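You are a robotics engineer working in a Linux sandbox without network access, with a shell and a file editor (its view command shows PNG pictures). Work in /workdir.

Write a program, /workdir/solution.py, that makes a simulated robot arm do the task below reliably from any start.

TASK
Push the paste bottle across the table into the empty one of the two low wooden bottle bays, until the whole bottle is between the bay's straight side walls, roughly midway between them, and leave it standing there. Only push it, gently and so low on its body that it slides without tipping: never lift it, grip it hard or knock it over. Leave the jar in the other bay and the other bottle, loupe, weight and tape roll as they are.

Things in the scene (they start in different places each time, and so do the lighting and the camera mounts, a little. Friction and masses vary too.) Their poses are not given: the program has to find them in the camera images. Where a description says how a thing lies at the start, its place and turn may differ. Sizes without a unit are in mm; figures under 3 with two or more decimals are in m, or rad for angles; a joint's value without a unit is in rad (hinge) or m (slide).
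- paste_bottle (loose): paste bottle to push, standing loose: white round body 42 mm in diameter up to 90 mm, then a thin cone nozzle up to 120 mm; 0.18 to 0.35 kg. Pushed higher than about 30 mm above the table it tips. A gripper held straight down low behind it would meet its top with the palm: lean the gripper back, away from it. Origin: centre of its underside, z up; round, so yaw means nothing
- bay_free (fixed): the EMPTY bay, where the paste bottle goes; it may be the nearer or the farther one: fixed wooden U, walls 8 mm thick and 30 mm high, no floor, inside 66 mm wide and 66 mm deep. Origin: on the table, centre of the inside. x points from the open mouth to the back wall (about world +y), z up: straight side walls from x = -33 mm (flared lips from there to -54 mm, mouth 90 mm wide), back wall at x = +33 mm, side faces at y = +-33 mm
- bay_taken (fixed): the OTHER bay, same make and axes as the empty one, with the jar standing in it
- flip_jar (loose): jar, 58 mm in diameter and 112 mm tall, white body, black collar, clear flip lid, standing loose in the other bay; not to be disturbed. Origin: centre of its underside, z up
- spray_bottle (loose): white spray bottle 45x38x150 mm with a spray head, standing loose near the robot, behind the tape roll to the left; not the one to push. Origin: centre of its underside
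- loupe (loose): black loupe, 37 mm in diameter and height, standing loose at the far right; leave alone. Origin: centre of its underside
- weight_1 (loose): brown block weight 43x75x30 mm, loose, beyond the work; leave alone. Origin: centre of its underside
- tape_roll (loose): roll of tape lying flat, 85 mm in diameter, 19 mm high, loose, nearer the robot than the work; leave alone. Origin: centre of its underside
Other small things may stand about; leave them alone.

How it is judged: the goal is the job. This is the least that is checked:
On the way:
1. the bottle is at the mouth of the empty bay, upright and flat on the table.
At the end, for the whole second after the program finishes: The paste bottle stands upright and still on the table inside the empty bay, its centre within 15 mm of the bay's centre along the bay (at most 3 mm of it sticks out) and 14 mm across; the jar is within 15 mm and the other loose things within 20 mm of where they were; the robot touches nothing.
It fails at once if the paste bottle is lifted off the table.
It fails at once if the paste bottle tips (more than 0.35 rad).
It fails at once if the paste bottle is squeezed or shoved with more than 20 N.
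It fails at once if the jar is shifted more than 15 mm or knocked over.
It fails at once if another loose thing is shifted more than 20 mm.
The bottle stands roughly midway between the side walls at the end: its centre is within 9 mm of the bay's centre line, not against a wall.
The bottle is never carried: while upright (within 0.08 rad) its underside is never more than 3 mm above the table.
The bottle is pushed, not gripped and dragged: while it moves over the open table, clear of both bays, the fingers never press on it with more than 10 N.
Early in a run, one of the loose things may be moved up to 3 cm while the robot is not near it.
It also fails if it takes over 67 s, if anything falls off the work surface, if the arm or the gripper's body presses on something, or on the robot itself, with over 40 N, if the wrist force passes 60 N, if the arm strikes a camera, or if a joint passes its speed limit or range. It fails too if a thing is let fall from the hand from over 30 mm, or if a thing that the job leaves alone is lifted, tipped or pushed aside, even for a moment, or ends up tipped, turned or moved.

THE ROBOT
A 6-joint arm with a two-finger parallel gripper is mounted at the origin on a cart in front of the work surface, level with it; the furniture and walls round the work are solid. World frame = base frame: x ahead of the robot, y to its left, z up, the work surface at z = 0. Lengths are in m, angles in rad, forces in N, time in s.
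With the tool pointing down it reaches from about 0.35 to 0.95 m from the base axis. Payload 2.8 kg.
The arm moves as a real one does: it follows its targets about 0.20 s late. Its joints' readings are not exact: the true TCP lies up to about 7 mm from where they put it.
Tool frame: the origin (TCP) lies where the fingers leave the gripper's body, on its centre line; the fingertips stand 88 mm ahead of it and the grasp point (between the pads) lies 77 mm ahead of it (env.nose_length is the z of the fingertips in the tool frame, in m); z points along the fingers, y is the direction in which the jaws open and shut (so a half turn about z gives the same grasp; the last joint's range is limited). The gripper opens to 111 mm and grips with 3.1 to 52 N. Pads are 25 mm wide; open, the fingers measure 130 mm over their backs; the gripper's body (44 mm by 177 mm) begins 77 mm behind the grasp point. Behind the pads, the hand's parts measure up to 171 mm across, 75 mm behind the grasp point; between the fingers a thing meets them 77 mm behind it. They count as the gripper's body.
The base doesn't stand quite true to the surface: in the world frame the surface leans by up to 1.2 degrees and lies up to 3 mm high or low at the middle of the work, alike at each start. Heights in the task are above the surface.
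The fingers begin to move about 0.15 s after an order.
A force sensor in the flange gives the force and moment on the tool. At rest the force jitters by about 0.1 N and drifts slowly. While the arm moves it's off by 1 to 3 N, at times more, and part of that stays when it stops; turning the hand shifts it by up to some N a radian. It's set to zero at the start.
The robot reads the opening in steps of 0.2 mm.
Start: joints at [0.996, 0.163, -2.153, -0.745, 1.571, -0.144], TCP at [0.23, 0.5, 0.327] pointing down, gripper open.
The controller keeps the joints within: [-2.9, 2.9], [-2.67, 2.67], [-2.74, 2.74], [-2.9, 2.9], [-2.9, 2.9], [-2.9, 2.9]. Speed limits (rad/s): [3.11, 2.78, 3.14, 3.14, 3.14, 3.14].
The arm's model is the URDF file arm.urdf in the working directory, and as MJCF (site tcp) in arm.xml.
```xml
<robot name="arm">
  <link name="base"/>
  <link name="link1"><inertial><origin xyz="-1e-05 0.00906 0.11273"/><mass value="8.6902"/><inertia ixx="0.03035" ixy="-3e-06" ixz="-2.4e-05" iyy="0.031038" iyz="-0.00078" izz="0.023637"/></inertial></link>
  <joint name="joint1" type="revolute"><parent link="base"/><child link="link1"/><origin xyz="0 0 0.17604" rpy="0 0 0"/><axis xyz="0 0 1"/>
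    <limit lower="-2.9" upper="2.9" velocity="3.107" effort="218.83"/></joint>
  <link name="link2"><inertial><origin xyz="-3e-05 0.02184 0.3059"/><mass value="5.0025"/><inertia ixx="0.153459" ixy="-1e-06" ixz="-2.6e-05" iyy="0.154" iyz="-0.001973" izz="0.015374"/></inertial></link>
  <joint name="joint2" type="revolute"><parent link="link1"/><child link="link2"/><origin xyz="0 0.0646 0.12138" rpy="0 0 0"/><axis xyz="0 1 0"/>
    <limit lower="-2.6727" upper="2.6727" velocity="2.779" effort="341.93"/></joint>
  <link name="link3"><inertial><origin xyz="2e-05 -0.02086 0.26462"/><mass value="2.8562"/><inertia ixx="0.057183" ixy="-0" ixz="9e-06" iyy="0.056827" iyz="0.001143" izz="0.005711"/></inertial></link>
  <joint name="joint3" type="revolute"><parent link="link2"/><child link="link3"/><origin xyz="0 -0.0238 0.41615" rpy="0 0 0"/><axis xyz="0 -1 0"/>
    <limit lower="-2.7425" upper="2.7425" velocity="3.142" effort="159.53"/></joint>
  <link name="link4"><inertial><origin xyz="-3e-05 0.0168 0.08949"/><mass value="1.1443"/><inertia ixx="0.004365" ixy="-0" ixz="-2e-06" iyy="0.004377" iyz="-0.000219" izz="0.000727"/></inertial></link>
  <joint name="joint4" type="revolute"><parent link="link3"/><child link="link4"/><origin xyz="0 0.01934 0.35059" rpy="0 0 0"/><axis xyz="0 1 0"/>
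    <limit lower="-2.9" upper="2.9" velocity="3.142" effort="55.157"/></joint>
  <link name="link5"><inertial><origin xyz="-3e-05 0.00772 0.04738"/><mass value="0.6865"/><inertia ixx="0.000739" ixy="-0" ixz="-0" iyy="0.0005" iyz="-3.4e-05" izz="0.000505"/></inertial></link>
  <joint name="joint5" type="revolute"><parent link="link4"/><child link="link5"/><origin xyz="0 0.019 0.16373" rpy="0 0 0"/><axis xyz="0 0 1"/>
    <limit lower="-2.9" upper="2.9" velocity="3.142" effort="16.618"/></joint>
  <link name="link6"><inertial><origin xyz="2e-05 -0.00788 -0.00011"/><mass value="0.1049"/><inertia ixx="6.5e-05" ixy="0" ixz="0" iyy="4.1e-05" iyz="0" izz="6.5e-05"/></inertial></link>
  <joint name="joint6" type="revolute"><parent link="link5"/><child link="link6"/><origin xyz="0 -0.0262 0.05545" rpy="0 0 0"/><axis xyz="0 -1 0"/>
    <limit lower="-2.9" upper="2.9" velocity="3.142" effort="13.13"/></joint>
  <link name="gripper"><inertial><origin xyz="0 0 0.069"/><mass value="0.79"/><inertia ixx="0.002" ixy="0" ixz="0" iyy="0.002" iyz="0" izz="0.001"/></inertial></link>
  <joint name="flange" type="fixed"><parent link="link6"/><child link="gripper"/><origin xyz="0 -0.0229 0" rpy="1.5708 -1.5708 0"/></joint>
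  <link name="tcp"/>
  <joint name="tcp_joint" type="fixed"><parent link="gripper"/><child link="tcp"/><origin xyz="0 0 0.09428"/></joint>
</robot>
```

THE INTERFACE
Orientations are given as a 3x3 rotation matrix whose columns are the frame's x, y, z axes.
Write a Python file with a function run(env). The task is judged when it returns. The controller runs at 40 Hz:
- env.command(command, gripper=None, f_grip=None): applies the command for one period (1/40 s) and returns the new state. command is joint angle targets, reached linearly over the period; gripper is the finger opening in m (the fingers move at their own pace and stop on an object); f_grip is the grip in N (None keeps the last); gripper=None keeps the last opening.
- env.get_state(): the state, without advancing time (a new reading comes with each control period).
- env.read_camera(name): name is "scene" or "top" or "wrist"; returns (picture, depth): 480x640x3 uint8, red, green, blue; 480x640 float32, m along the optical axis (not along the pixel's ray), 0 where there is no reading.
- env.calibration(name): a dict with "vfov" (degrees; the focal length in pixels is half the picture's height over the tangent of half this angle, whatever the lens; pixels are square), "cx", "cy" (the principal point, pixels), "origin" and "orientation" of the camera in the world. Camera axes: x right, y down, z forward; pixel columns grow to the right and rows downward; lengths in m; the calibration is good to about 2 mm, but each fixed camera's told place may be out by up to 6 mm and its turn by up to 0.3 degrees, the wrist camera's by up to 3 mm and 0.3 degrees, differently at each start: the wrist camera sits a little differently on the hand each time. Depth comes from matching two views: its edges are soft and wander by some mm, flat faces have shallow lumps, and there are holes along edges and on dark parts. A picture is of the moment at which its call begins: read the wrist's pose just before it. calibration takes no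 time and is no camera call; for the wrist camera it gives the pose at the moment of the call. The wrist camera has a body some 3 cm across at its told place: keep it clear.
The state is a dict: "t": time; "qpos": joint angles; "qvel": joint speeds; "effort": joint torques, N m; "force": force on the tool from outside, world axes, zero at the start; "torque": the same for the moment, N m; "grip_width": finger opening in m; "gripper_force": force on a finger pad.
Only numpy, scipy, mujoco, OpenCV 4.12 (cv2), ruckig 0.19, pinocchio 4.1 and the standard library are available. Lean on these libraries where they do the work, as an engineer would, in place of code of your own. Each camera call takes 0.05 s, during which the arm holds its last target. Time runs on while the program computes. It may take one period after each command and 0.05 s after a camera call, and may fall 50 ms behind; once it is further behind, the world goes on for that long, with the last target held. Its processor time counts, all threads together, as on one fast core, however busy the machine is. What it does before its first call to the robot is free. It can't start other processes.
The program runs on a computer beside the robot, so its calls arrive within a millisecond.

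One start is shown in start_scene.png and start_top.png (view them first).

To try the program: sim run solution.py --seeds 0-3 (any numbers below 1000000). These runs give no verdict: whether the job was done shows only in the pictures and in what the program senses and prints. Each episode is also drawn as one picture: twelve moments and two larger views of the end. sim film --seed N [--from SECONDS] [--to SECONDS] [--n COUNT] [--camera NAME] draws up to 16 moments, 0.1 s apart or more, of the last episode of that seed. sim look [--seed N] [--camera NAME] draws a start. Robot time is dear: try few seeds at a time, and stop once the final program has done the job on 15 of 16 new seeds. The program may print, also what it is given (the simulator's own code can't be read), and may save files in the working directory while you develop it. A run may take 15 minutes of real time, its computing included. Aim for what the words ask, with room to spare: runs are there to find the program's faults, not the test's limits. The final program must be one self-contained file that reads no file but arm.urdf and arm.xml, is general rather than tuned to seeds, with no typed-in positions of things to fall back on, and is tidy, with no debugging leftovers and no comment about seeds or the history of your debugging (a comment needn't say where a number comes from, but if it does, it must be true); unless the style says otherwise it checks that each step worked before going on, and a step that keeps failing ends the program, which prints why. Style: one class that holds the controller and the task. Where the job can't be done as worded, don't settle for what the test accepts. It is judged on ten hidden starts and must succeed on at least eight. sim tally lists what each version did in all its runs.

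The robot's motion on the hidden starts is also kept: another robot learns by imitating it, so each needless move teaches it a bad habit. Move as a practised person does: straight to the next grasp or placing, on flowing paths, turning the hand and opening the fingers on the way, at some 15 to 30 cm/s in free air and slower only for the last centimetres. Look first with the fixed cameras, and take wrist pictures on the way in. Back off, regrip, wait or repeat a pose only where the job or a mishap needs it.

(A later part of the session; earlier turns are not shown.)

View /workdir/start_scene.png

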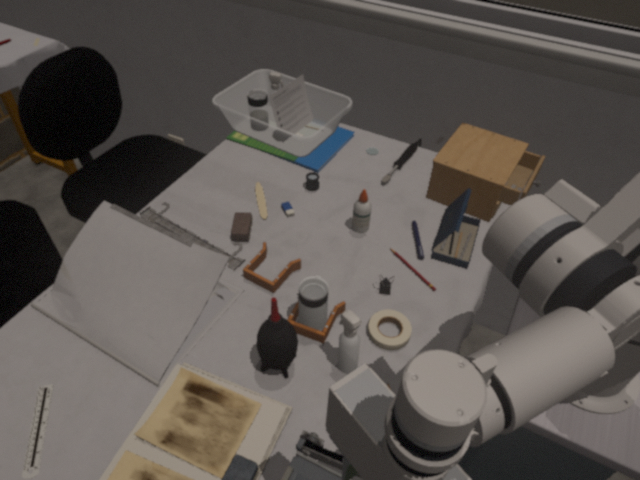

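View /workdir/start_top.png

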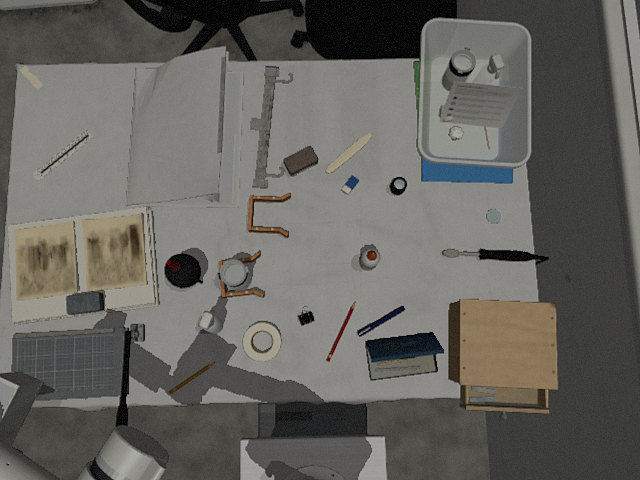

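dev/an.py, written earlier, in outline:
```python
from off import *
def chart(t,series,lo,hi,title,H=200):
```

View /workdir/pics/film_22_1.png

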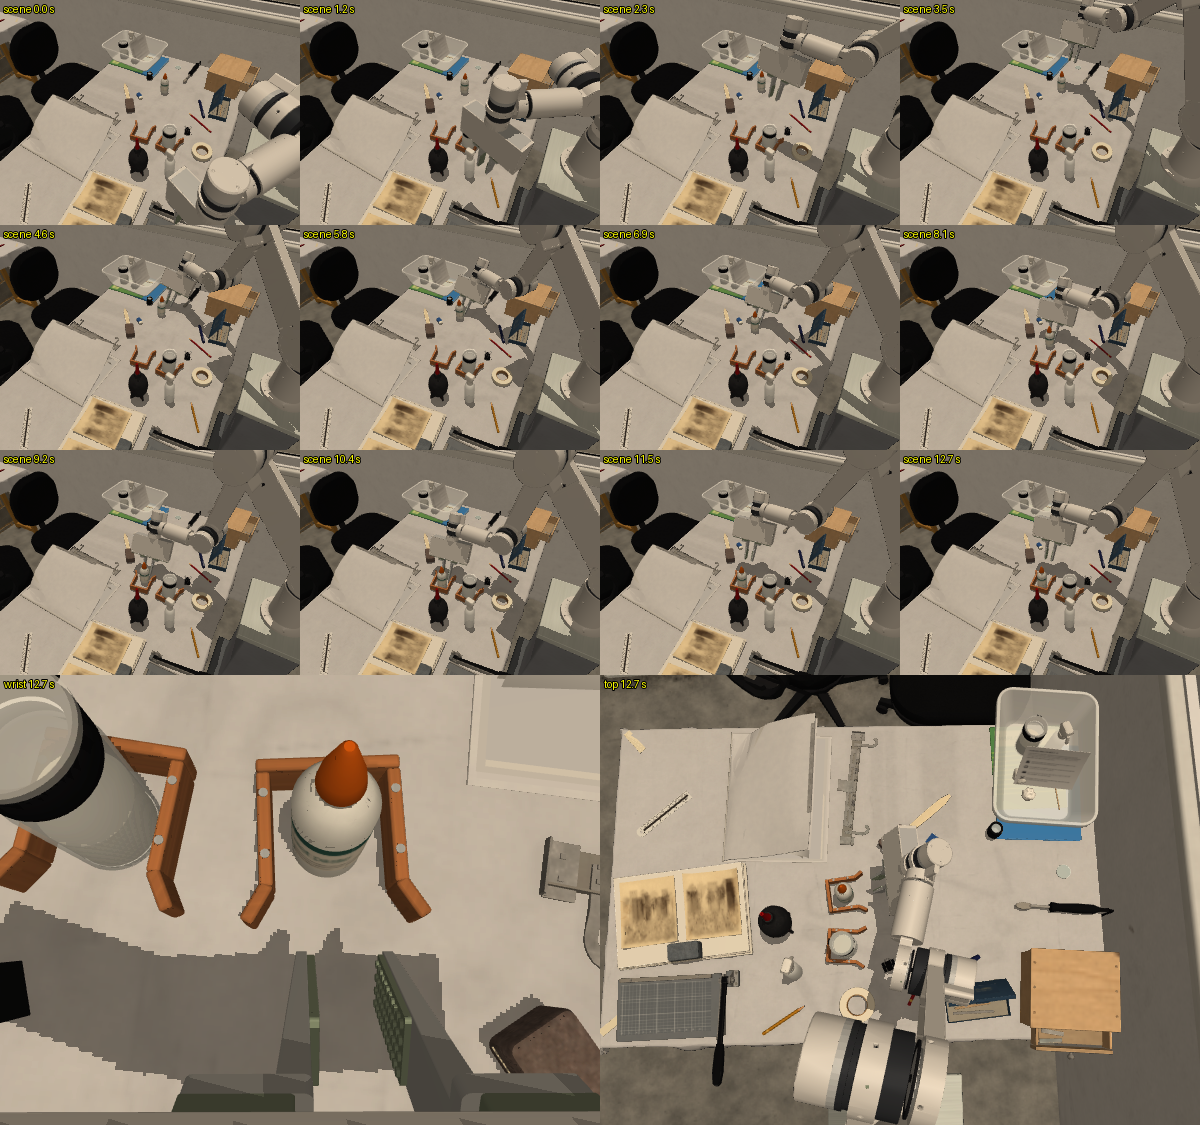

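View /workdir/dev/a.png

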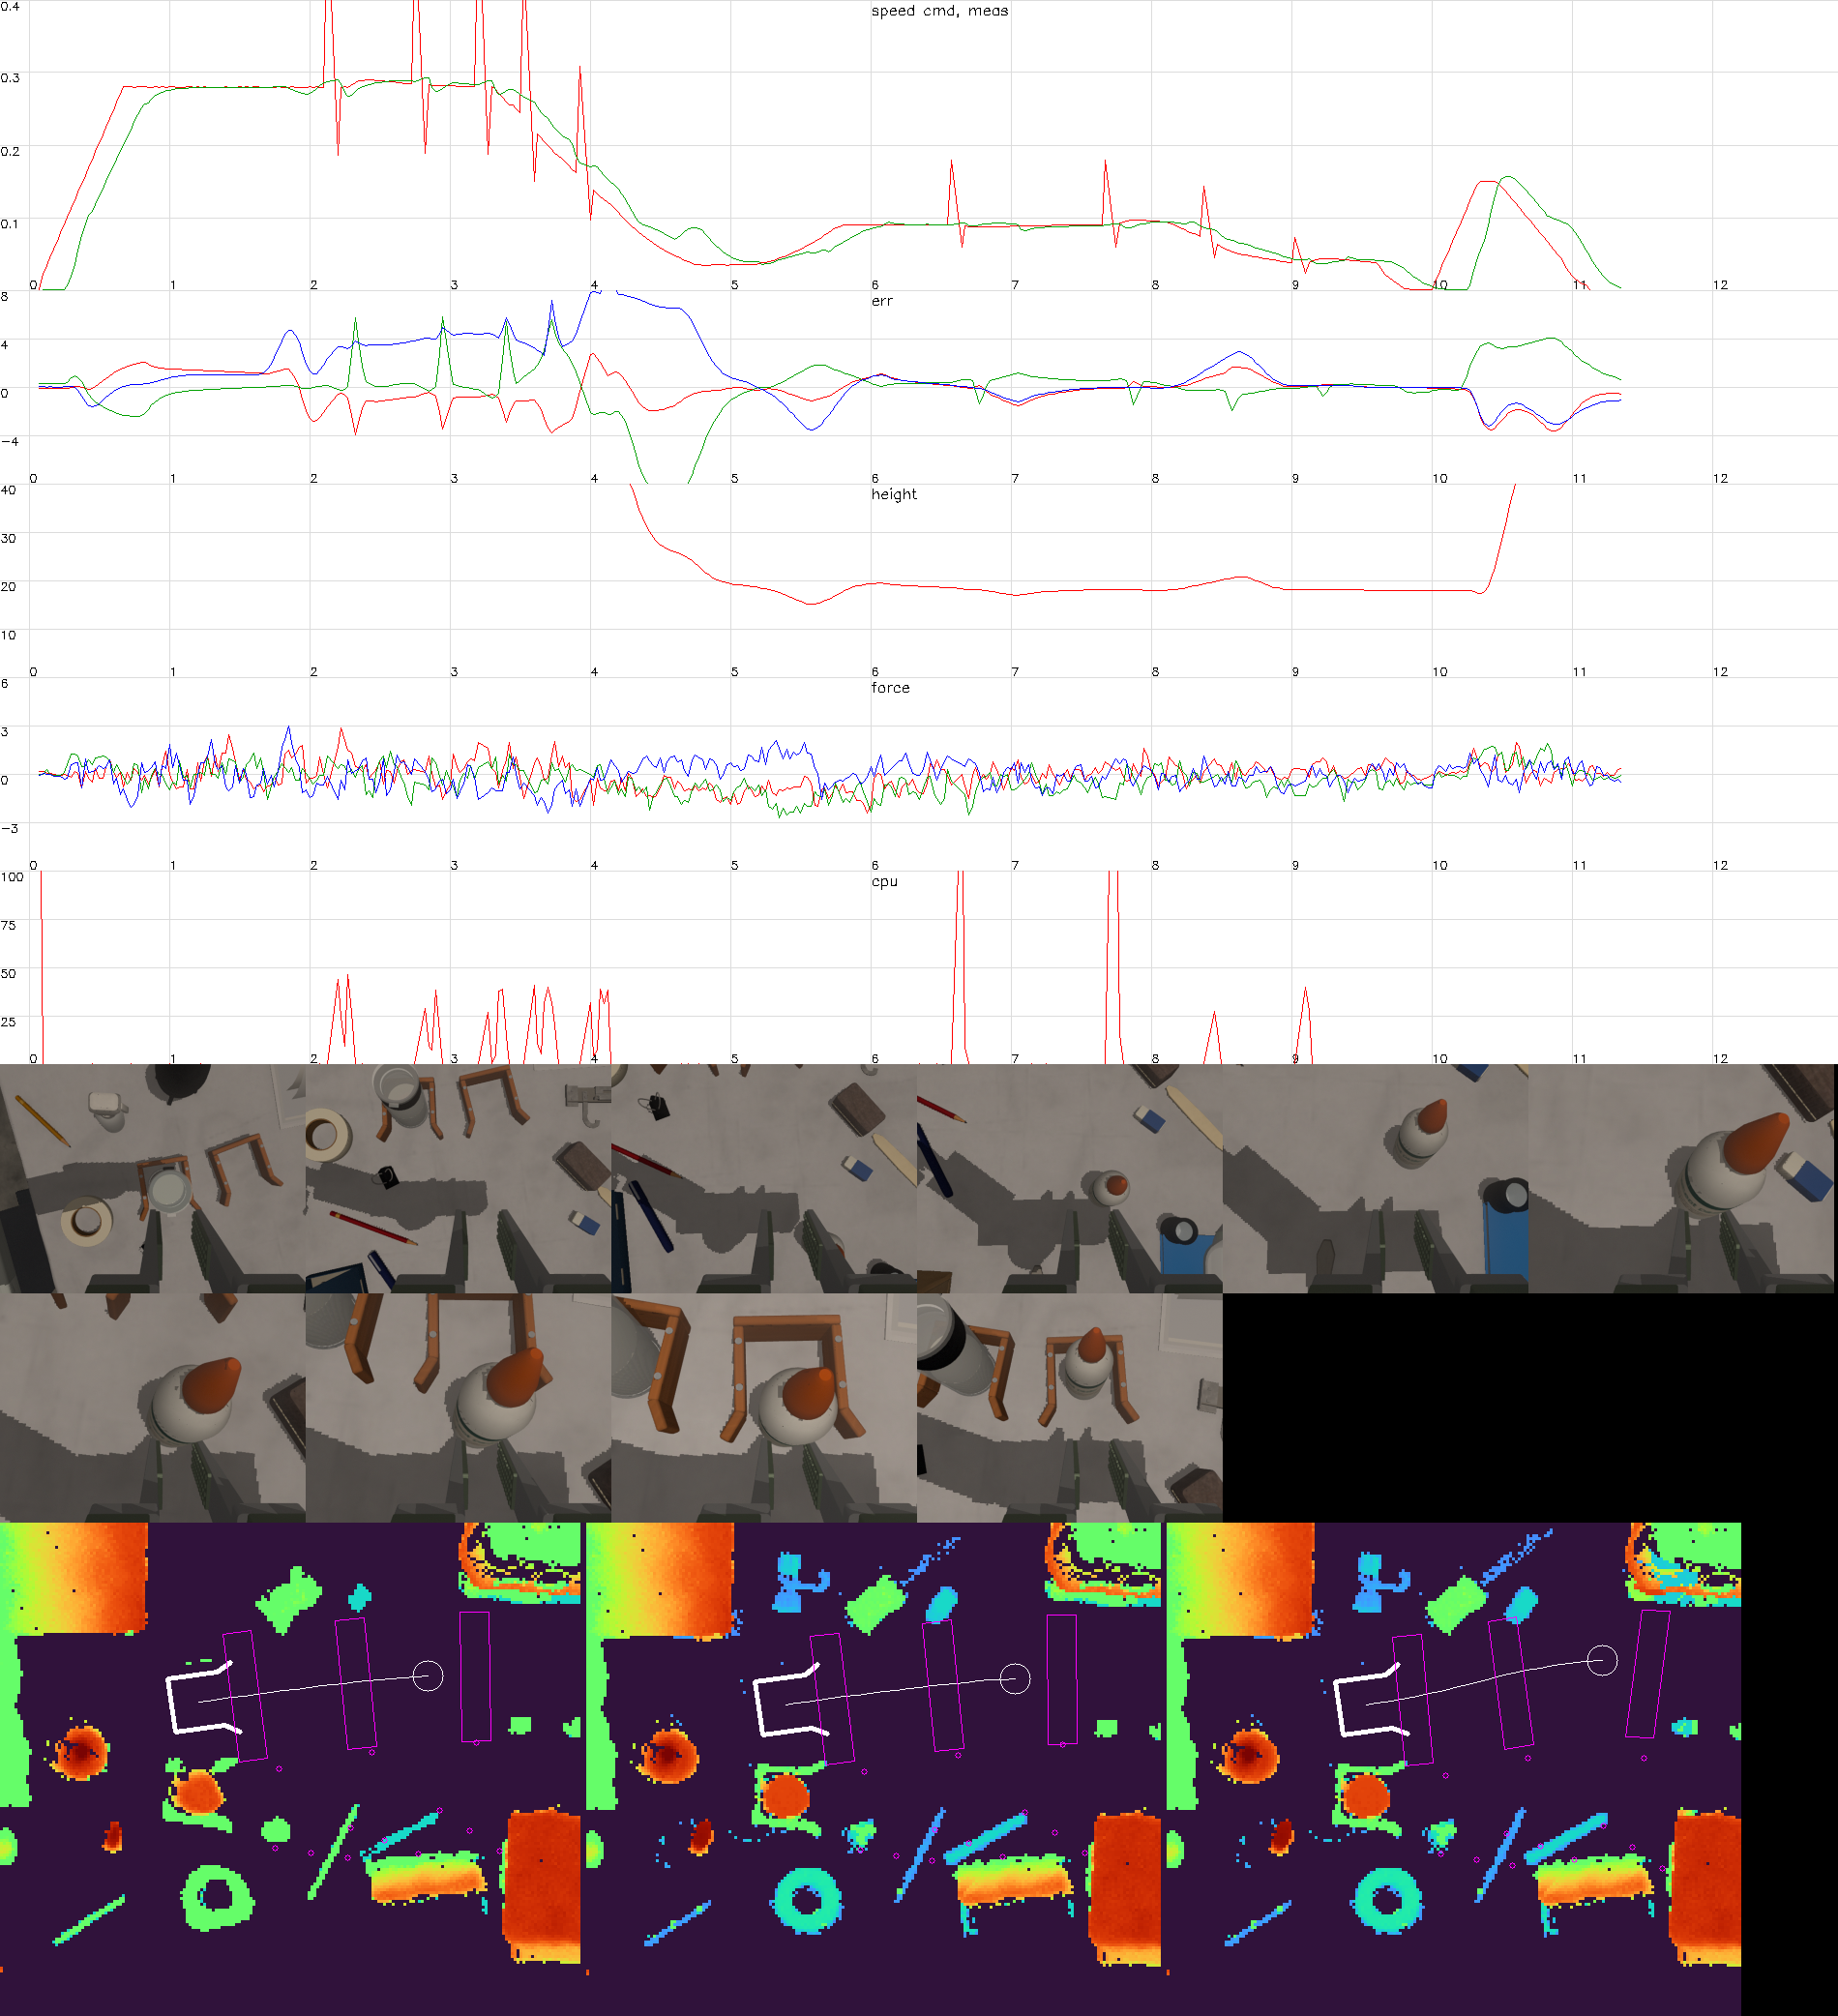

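```bash
cd /workdir; cat > dev/tilt.py <<'E'
from an import *
from scipy.optimize import least_squares
def tilts(k,show=False):
    log,pics,maps,b,t,pc,pm=get(k);ims=[];out=[]
    for n,st,c,im,d in pics[1:]:
        b.env=Env({'state':st,n:(c,im,d)});v=b.look(n);g=b.nozzle_near(v,v.pose[:2],.1)
        m=v.valid&(v.height>.03)&(v.height<.115)&(np.linalg.norm(v.xy-g,axis=-1)<.03)
        if m.sum()<500 or v.pose[2]>.1:continue
        xy,h=v.xy[m],v.height[m];r=np.interp(h,S.PROFILE_HEIGHT,S.PROFILE_RADIUS)
        f=least_squares(lambda p:np.linalg.norm(xy-p[:2]-np.outer(h-.02,p[2:]),axis=1)-r,np.r_[g,0,0],loss='cauchy',f_scale=.001)
        seat=v.pose[:2]+S.seat_distance(v.pose[5])*S.direction(v.pose[3])
        out.append('t%.2f base %s tilt %s gw %.1f gf %.1f res %.2f'%(st['t'],(S.turned(f.x[:2]-seat,-v.pose[3])*1e3).round(1),S.turned(f.x[2:]+b.table[:2],-v.pose[3]).round(3),st['grip_width']*1e3,st['gripper_force'],np.median(abs(f.fun))*1e3))
        ims.append(im[...,::-1])
    if show:
        ims+=[ims[0]*0]*6;cv2.imwrite('dev/b.png',np.vstack([np.hstack(ims[:3]),np.hstack(ims[3:6])]))
        print([(round(l[0],1),round(l[2]['grip_width']*1e3,1),round(l[2]['gripper_force'],1)) for l in log[170::10]])
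    return out
if __name__=='__main__':print('\n'.join(tilts(sys.argv[1],True)))
E
python dev/tilt.py 3362960; sim film --seed 1 --from 7.6 --to 10.6 --n 16 --camera wrist
```

View /workdir/dev/b.png

```text
[(4.6, 24.0, 0.0), (4.8, 24.0, 0.0), (5.1, 24.0, 0.0), (5.3, 24.0, 0.5), (5.6, 24.0, 0.5), (5.8, 24.0, 0.5), (6.1, 24.0, 0.4), (6.3, 24.0, 0.5), (6.6, 24.0, 0.5), (6.9, 24.0, 0.3), (7.1, 24.0, 0.4), (7.4, 24.0, 0.4), (7.6, 24.0, 0.4), (7.9, 24.0, 0.4), (8.2, 24.0, 0.4), (8.5, 24.0, 0.4), (8.7, 24.0, 0.5), (9.0, 24.0, 0.4), (9.3, 24.0, 0.4), (9.5, 24.0, 0.4), (9.8, 24.0, 0.4), (10.0, 24.0, 0.4), (10.3, 24.0, 0.2), (10.5, 24.0, 0.0), (10.8, 24.0, 0.0), (11.0, 24.0, 0.0), (11.3, 24.0, 0.0)]
t3.92 base [ 51.1 -25.6] tilt [-0.008  0.006] gw 24.0 gf 0.0 res 0.57
t6.58 base [-7.7  2.2] tilt [ 0.14  -0.058] gw 24.0 gf 0.5 res 0.65
t7.67 base [-7.   3.1] tilt [ 0.069 -0.03 ] gw 24.0 gf 0.4 res 0.55
t8.38 base [-8.1  4. ] tilt [ 0.124 -0.061] gw 24.0 gf 0.4 res 0.55
t9.03 base [-6.7  3.3] tilt [ 0.031 -0.016] gw 24.0 gf 0.4 res 0.49
t11.35 base [48.8  2.7] tilt [ 0.005 -0.016] gw 24.0 gf 0.0 res 0.52
picture: /workdir/pics/part_1_1.png
```

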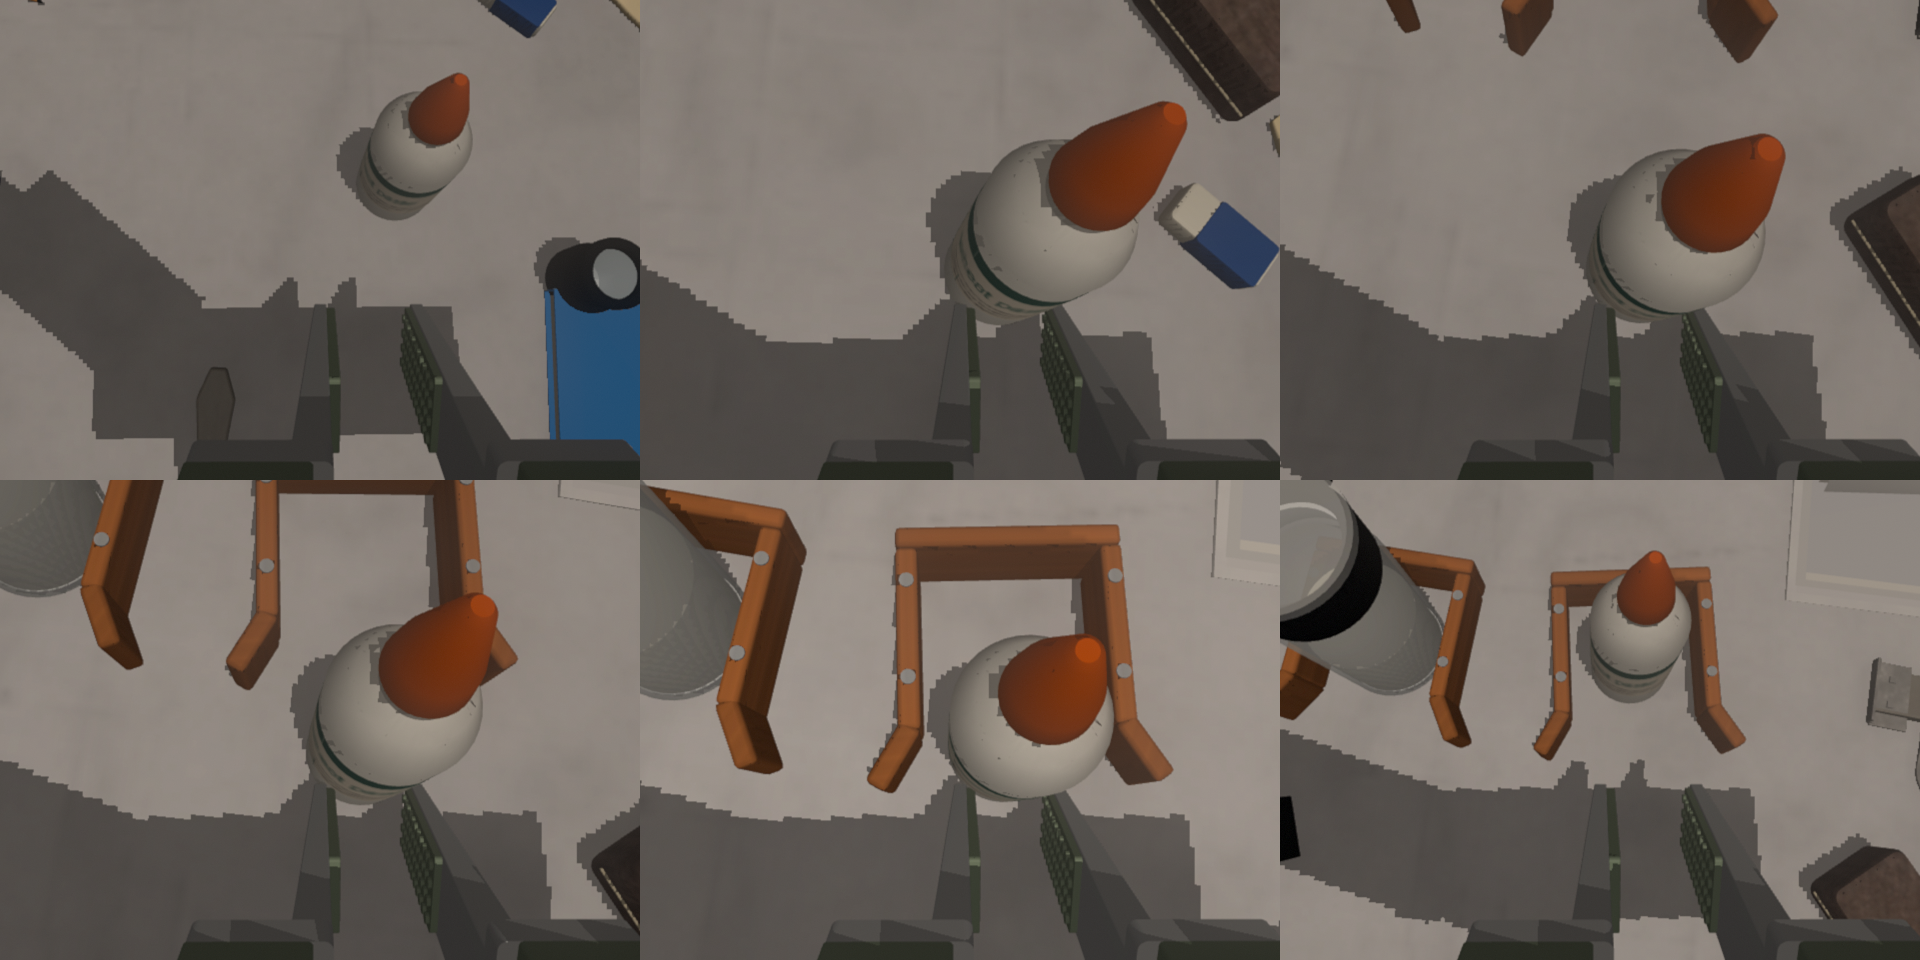

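```bash
cd /workdir; cat > dev/nozz.py <<'E'
import subprocess,cv2,numpy as np,sys
def trace(seed,t0,t1):
    out=[]
    for a in np.arange(t0,t1,1.6):
        p=subprocess.run(f'sim film --seed {seed} --from {a:.2f} --to {a+1.5:.2f} --n 16 --camera wrist',shell=True,capture_output=True,text=True).stdout.split()[-1]
        m=cv2.imread(p).astype(int)
        for k in range(16):
            c=m[k//4*225:k//4*225+225,k%4*300:k%4*300+300]
            o=np.uint8((c[...,2]>2.0*c[...,1])&(c[...,0]<.2*c[...,2])&(c[...,2]>60))
            n,l,s,ce=cv2.connectedComponentsWithStats(o);j=1+s[1:,4].argmax() if n>1 else 0
            out.append((a+k*.1,*ce[j],s[j,4]))
    return np.array(out)
E
cat > dev/j.py <<'E'
from an import *
from nozz import trace
log,pics,maps,b,t,pc,pm=get(sys.argv[1]);b.joints=log[0][2]['qpos'].copy();qc=[]
for p in pc:b.joints=b.inverse(p);qc.append(b.joints)
qc=np.array(qc);qm=np.array([l[2]['qpos'] for l in log]);ref=np.array([np.interp(t-.19,t,qc[:,i]) for i in range(6)]).T
v=np.gradient(ref,t,axis=0);e=(qm-ref)*1e3
tz=np.array([l[6]@[*p[:2],1] for l,p in zip(log,pm)])
N=trace(sys.argv[2],4.6,10.5)
o=[chart(t,v.T[1:4],-.4,.4,'v 2 3 4',300),chart(t,e.T[1:4],-12,12,'err 2 3 4',300),chart(t,v.T[[0,4,5]],-.4,.4,'v 1 5 6'),chart(t,e.T[[0,4,5]],-12,12,'err 1 5 6'),chart(t,[(pm[:,2]-tz)*1e3],10,30,'height'),chart(N[:,0],[N[:,2],N[:,1]-120],50,130,'nozzle row, col',300),chart(t,[np.array([l[2]['effort'][i]-log[250][2]['effort'][i] for l in log]) for i in(1,2,3)],-30,30,'effort',300)]
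cv2.imwrite('dev/a.png',np.vstack(o))
E
python dev/j.py 3362960 1
```

View /workdir/dev/a.png

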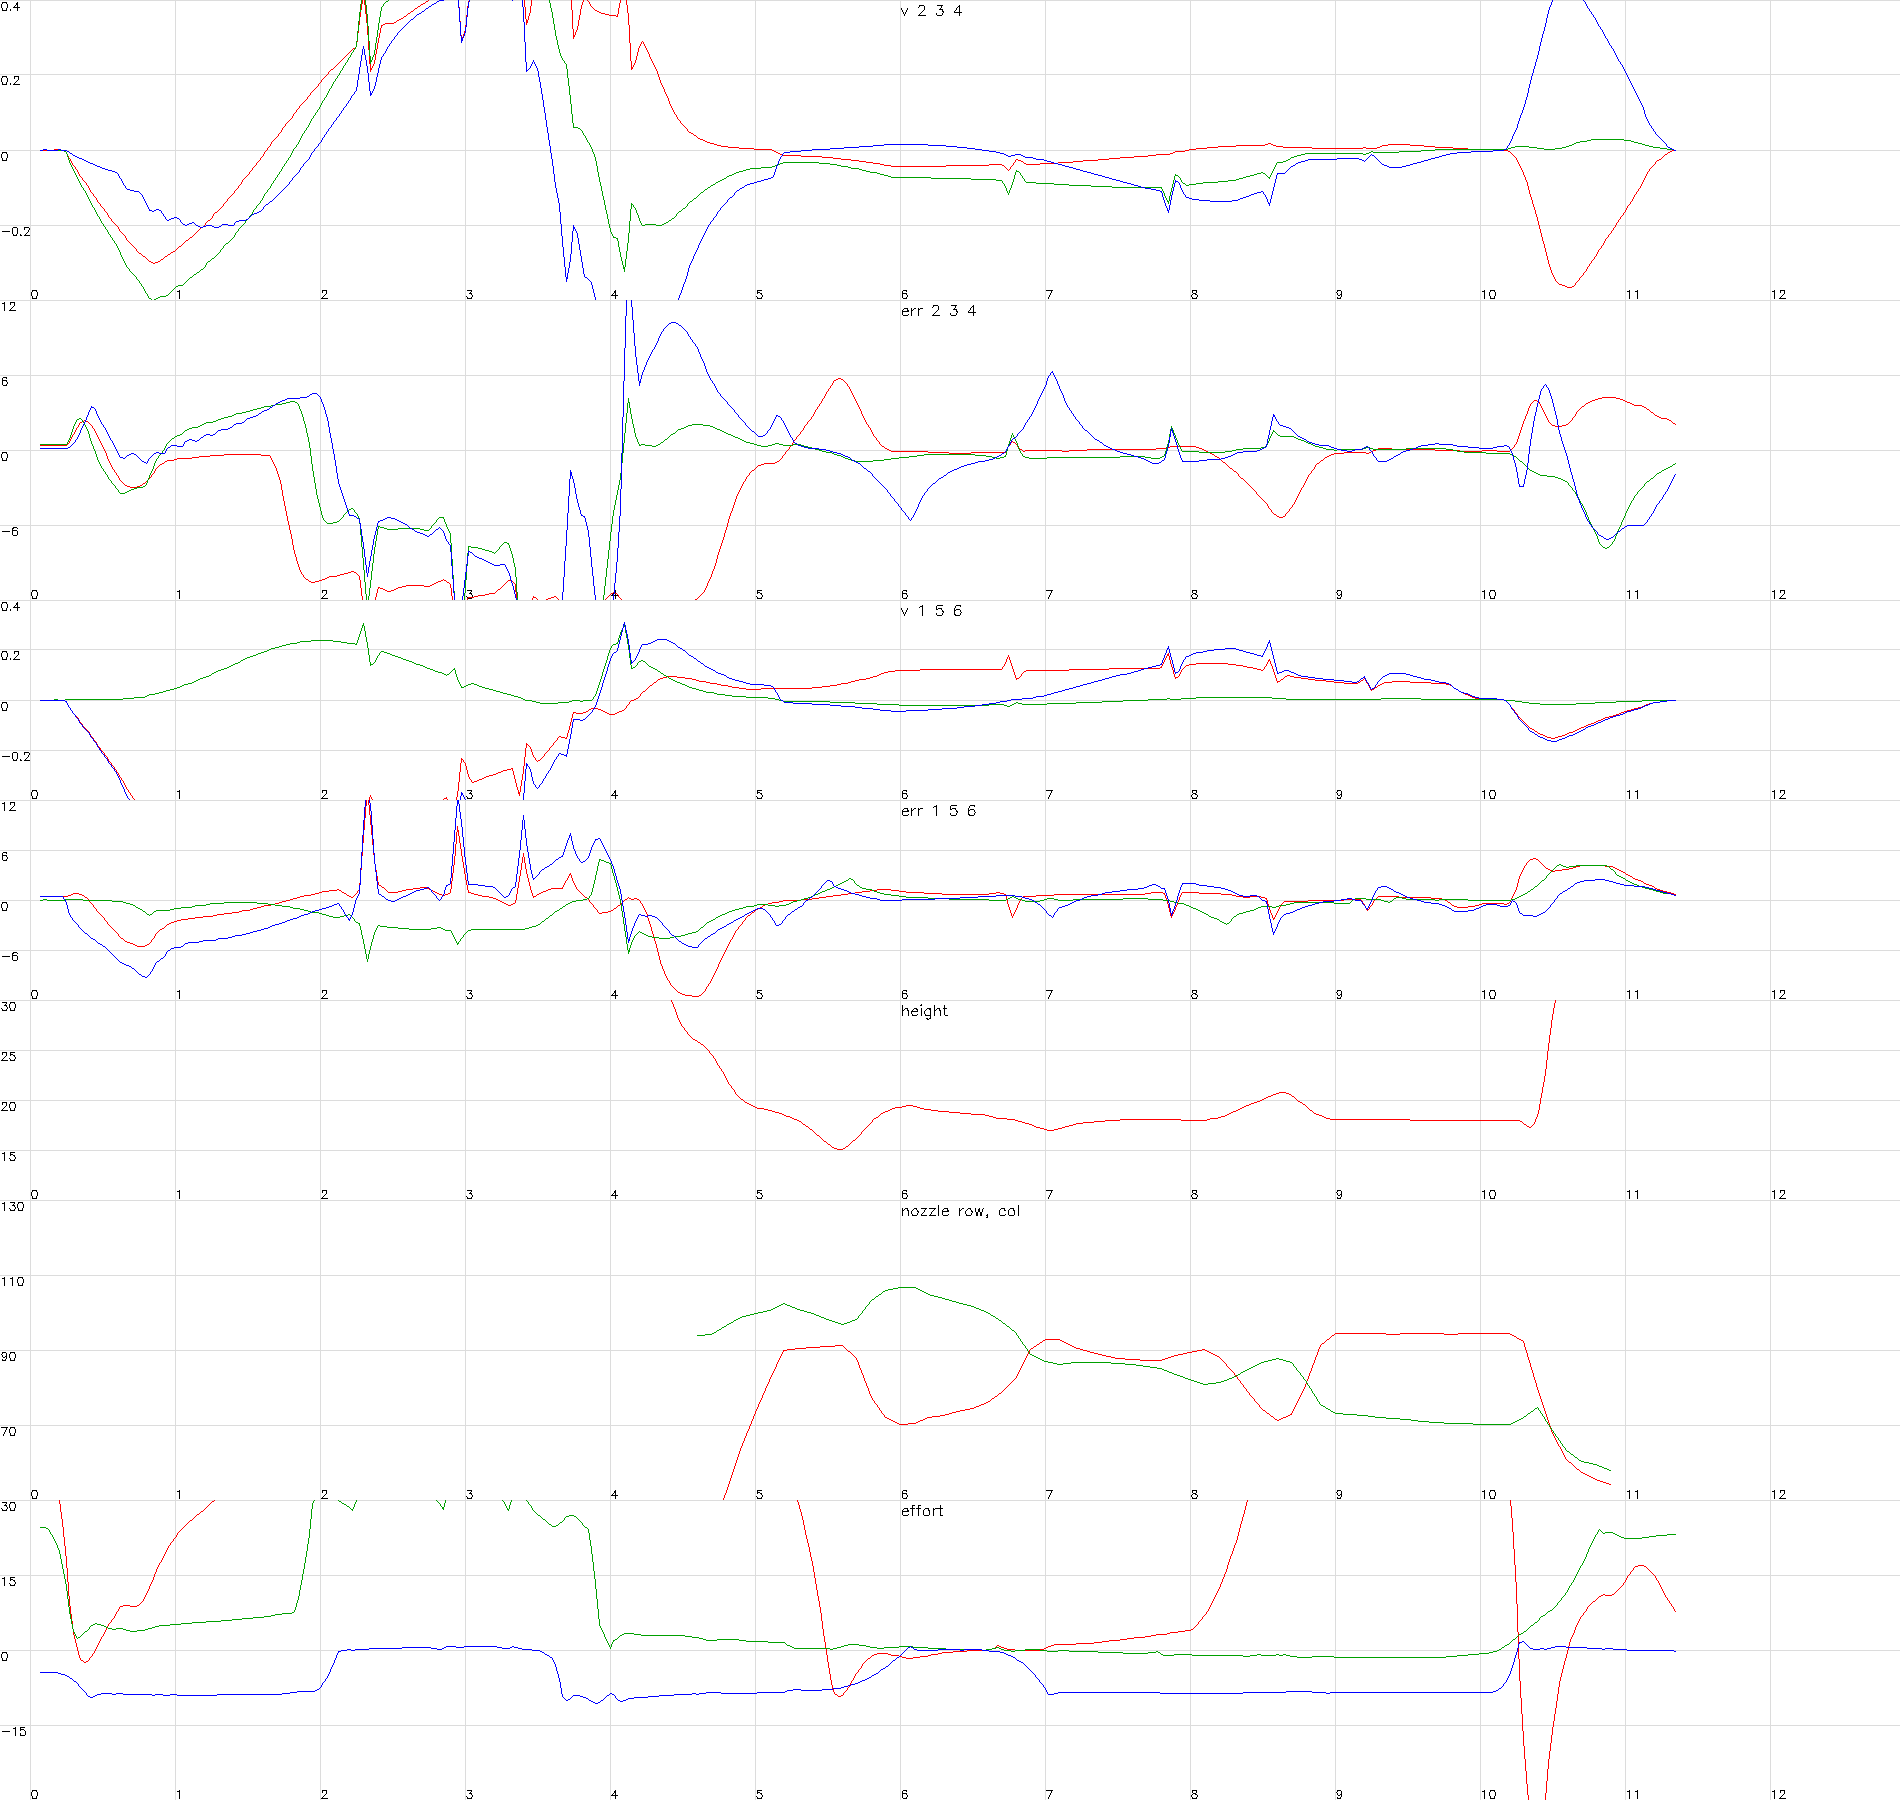

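```bash
cd /workdir; cat > dev/idn.py <<'E'
from an import *
import mujoco
from scipy.optimize import least_squares
from scipy.signal import lfilter
log,pics,maps,b,t,pc,pm=get(sys.argv[1]);b.joints=log[0][2]['qpos'].copy();qc=[]
for p in pc:b.joints=b.inverse(p);qc.append(b.joints)
qc=np.array(qc);qm=np.array([l[2]['qpos'] for l in log]);vm=np.array([l[2]['qvel'] for l in log]);ef=np.array([l[2]['effort'] for l in log])
g=[]
for q in qm:b.data.qpos[:]=q;mujoco.mj_forward(b.model,b.data);g.append(b.data.qfrc_bias.copy())
tau=ef-np.array(g)
h=.0025;T=np.arange(0,t[-1],h)
# held targets during pictures
tt=np.sort(np.r_[t,t[1:][np.diff(t)>.03]-.025]);idx=np.searchsorted(t,tt+1e-6)-1
C=np.array([np.interp(T,tt,qc[idx,j]) for j in range(6)]).T
def filt(c,d,t1,t2):
    x=np.interp(T-d,T,c)-c[0]
    for k in(t1,t2):a=np.exp(-h/k);x=lfilter([1-a],[1,-a],x)
    return x+c[0]
w=(t>5.0)&(t<10.2)
for j in range(6):
    def res(p,full=False):
        e=np.interp(t,T,filt(C[:,j],*p))-qm[:,j];I=np.r_[0,np.cumsum((e[1:]+e[:-1])/2*np.diff(t))]
        A=np.c_[e,np.gradient(e,t),I,np.ones(len(t))][w];k=np.linalg.lstsq(A,tau[w,j],rcond=None)[0]
        return (k,e) if full else A@k-tau[w,j]
    f=least_squares(res,[.05,.08,.06],bounds=([0,.002,.002],[.3,.3,.3]));k,e=res(f.x,True)
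    print(j+1,f.x.round(3),k.round(1),'rms',f.fun.std().round(2),'of',tau[w,j].std().round(2),'fric+',np.median(tau[(vm[:,j]>.008)&(vm[:,j]<.2),j]).round(2),'-',np.median(tau[(vm[:,j]<-.008)&(vm[:,j]>-.2),j]).round(2))
    if j in(1,3):
        for i in np.flatnonzero((t>5)&(t<(6.1 if j==1 else 6.5)))[::2]:print('   %.2f e %.2f v %.3f tau %.1f'%(t[i],e[i]*1e3,vm[i,j],tau[i,j]))
pickle.dump((t,qm,vm,tau,T,C),open('dev/id_%s.pkl'%sys.argv[1],'wb'))
E
python dev/idn.py 3362960
```

```text
1 [0.032 0.098 0.058] [ 3031.8   247.8 11800.6    17.1] rms 0.06 of 1.5 fric+ 17.16 - -14.26
2 [0.035 0.097 0.056] [ 4856.1   340.4 19507.7  -759.2] rms 0.08 of 22.31 fric+ 23.26 - -24.08
   5.03 e 1.09 v 0.009 tau 21.4
   5.08 e 0.79 v 0.002 tau 21.4
   5.12 e 0.52 v 0.000 tau 20.4
   5.17 e 0.11 v -0.001 tau 17.7
   5.22 e -0.42 v -0.003 tau 14.1
   5.28 e -1.07 v -0.001 tau 9.6
   5.33 e -1.81 v -0.001 tau 4.1
   5.38 e -2.61 v 0.001 tau -2.4
   5.42 e -3.49 v -0.000 tau -10.1
   5.47 e -4.44 v 0.000 tau -19.1
   5.53 e -5.47 v -0.001 tau -29.3
   5.58 e -6.07 v -0.020 tau -32.0
   5.62 e -5.79 v -0.038 tau -30.9
   5.67 e -4.88 v -0.050 tau -28.7
   5.72 e -3.69 v -0.056 tau -26.4
   5.78 e -2.54 v -0.054 tau -24.8
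   5.83 e -1.59 v -0.052 tau -23.9
   5.88 e -0.92 v -0.049 tau -23.7
   5.92 e -0.50 v -0.047 tau -24.0
   5.97 e -0.29 v -0.043 tau -24.3
   6.03 e -0.18 v -0.044 tau -24.7
   6.08 e -0.16 v -0.044 tau -25.0
3 [0.027 0.083 0.078] [2177.8  106.1 9062.2 -170.1] rms 0.03 of 0.6 fric+ 10.29 - -11.26
4 [0.028 0.08  0.08 ] [ 782.    20.4 3144.2  -28.6] rms 0.02 of 3.09 fric+ 4.28 - -4.3
   5.03 e -0.31 v -0.089 tau -4.2
   5.08 e -0.10 v -0.068 tau -4.1
   5.12 e -0.01 v -0.046 tau -4.1
   5.17 e 0.02 v -0.031 tau -4.1
   5.22 e 0.17 v -0.031 tau -3.8
   5.28 e 0.51 v -0.019 tau -3.6
   5.33 e 0.52 v -0.005 tau -3.7
   5.38 e 0.38 v 0.000 tau -3.7
   5.42 e 0.28 v 0.000 tau -3.7
   5.47 e 0.27 v -0.001 tau -3.6
   5.53 e 0.35 v -0.000 tau -3.5
   5.58 e 0.49 v 0.001 tau -3.3
   5.62 e 0.71 v 0.002 tau -3.0
   5.67 e 1.02 v 0.000 tau -2.5
   5.72 e 1.41 v -0.002 tau -2.0
   5.78 e 1.89 v -0.001 tau -1.4
   5.83 e 2.43 v -0.000 tau -0.6
   5.88 e 3.03 v -0.001 tau 0.4
   5.92 e 3.68 v 0.000 tau 1.4
   5.97 e 4.37 v -0.002 tau 2.6
   6.03 e 5.07 v -0.001 tau 3.9
   6.08 e 5.72 v 0.019 tau 4.9
   6.12 e 4.50 v 0.041 tau 4.2
   6.17 e 3.39 v 0.031 tau 4.2
   6.22 e 2.71 v 0.024 tau 4.3
   6.28 e 2.22 v 0.018 tau 4.3
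   6.33 e 1.79 v 0.017 tau 4.3
   6.38 e 1.42 v 0.015 tau 4.3
   6.42 e 1.13 v 0.011 tau 4.3
   6.47 e 0.90 v 0.008 tau 4.3
5 [0.029 0.079 0.079] [ 399.7    5.2 1603.6  -16.2] rms 0.01 of 0.92 fric+ 0.98 - -0.9
6 [0.027 0.08  0.08 ] [ 398.2    2.9 1577.4    3.8] rms 0.01 of 0.65 fric+ 0.73 - -0.72
```

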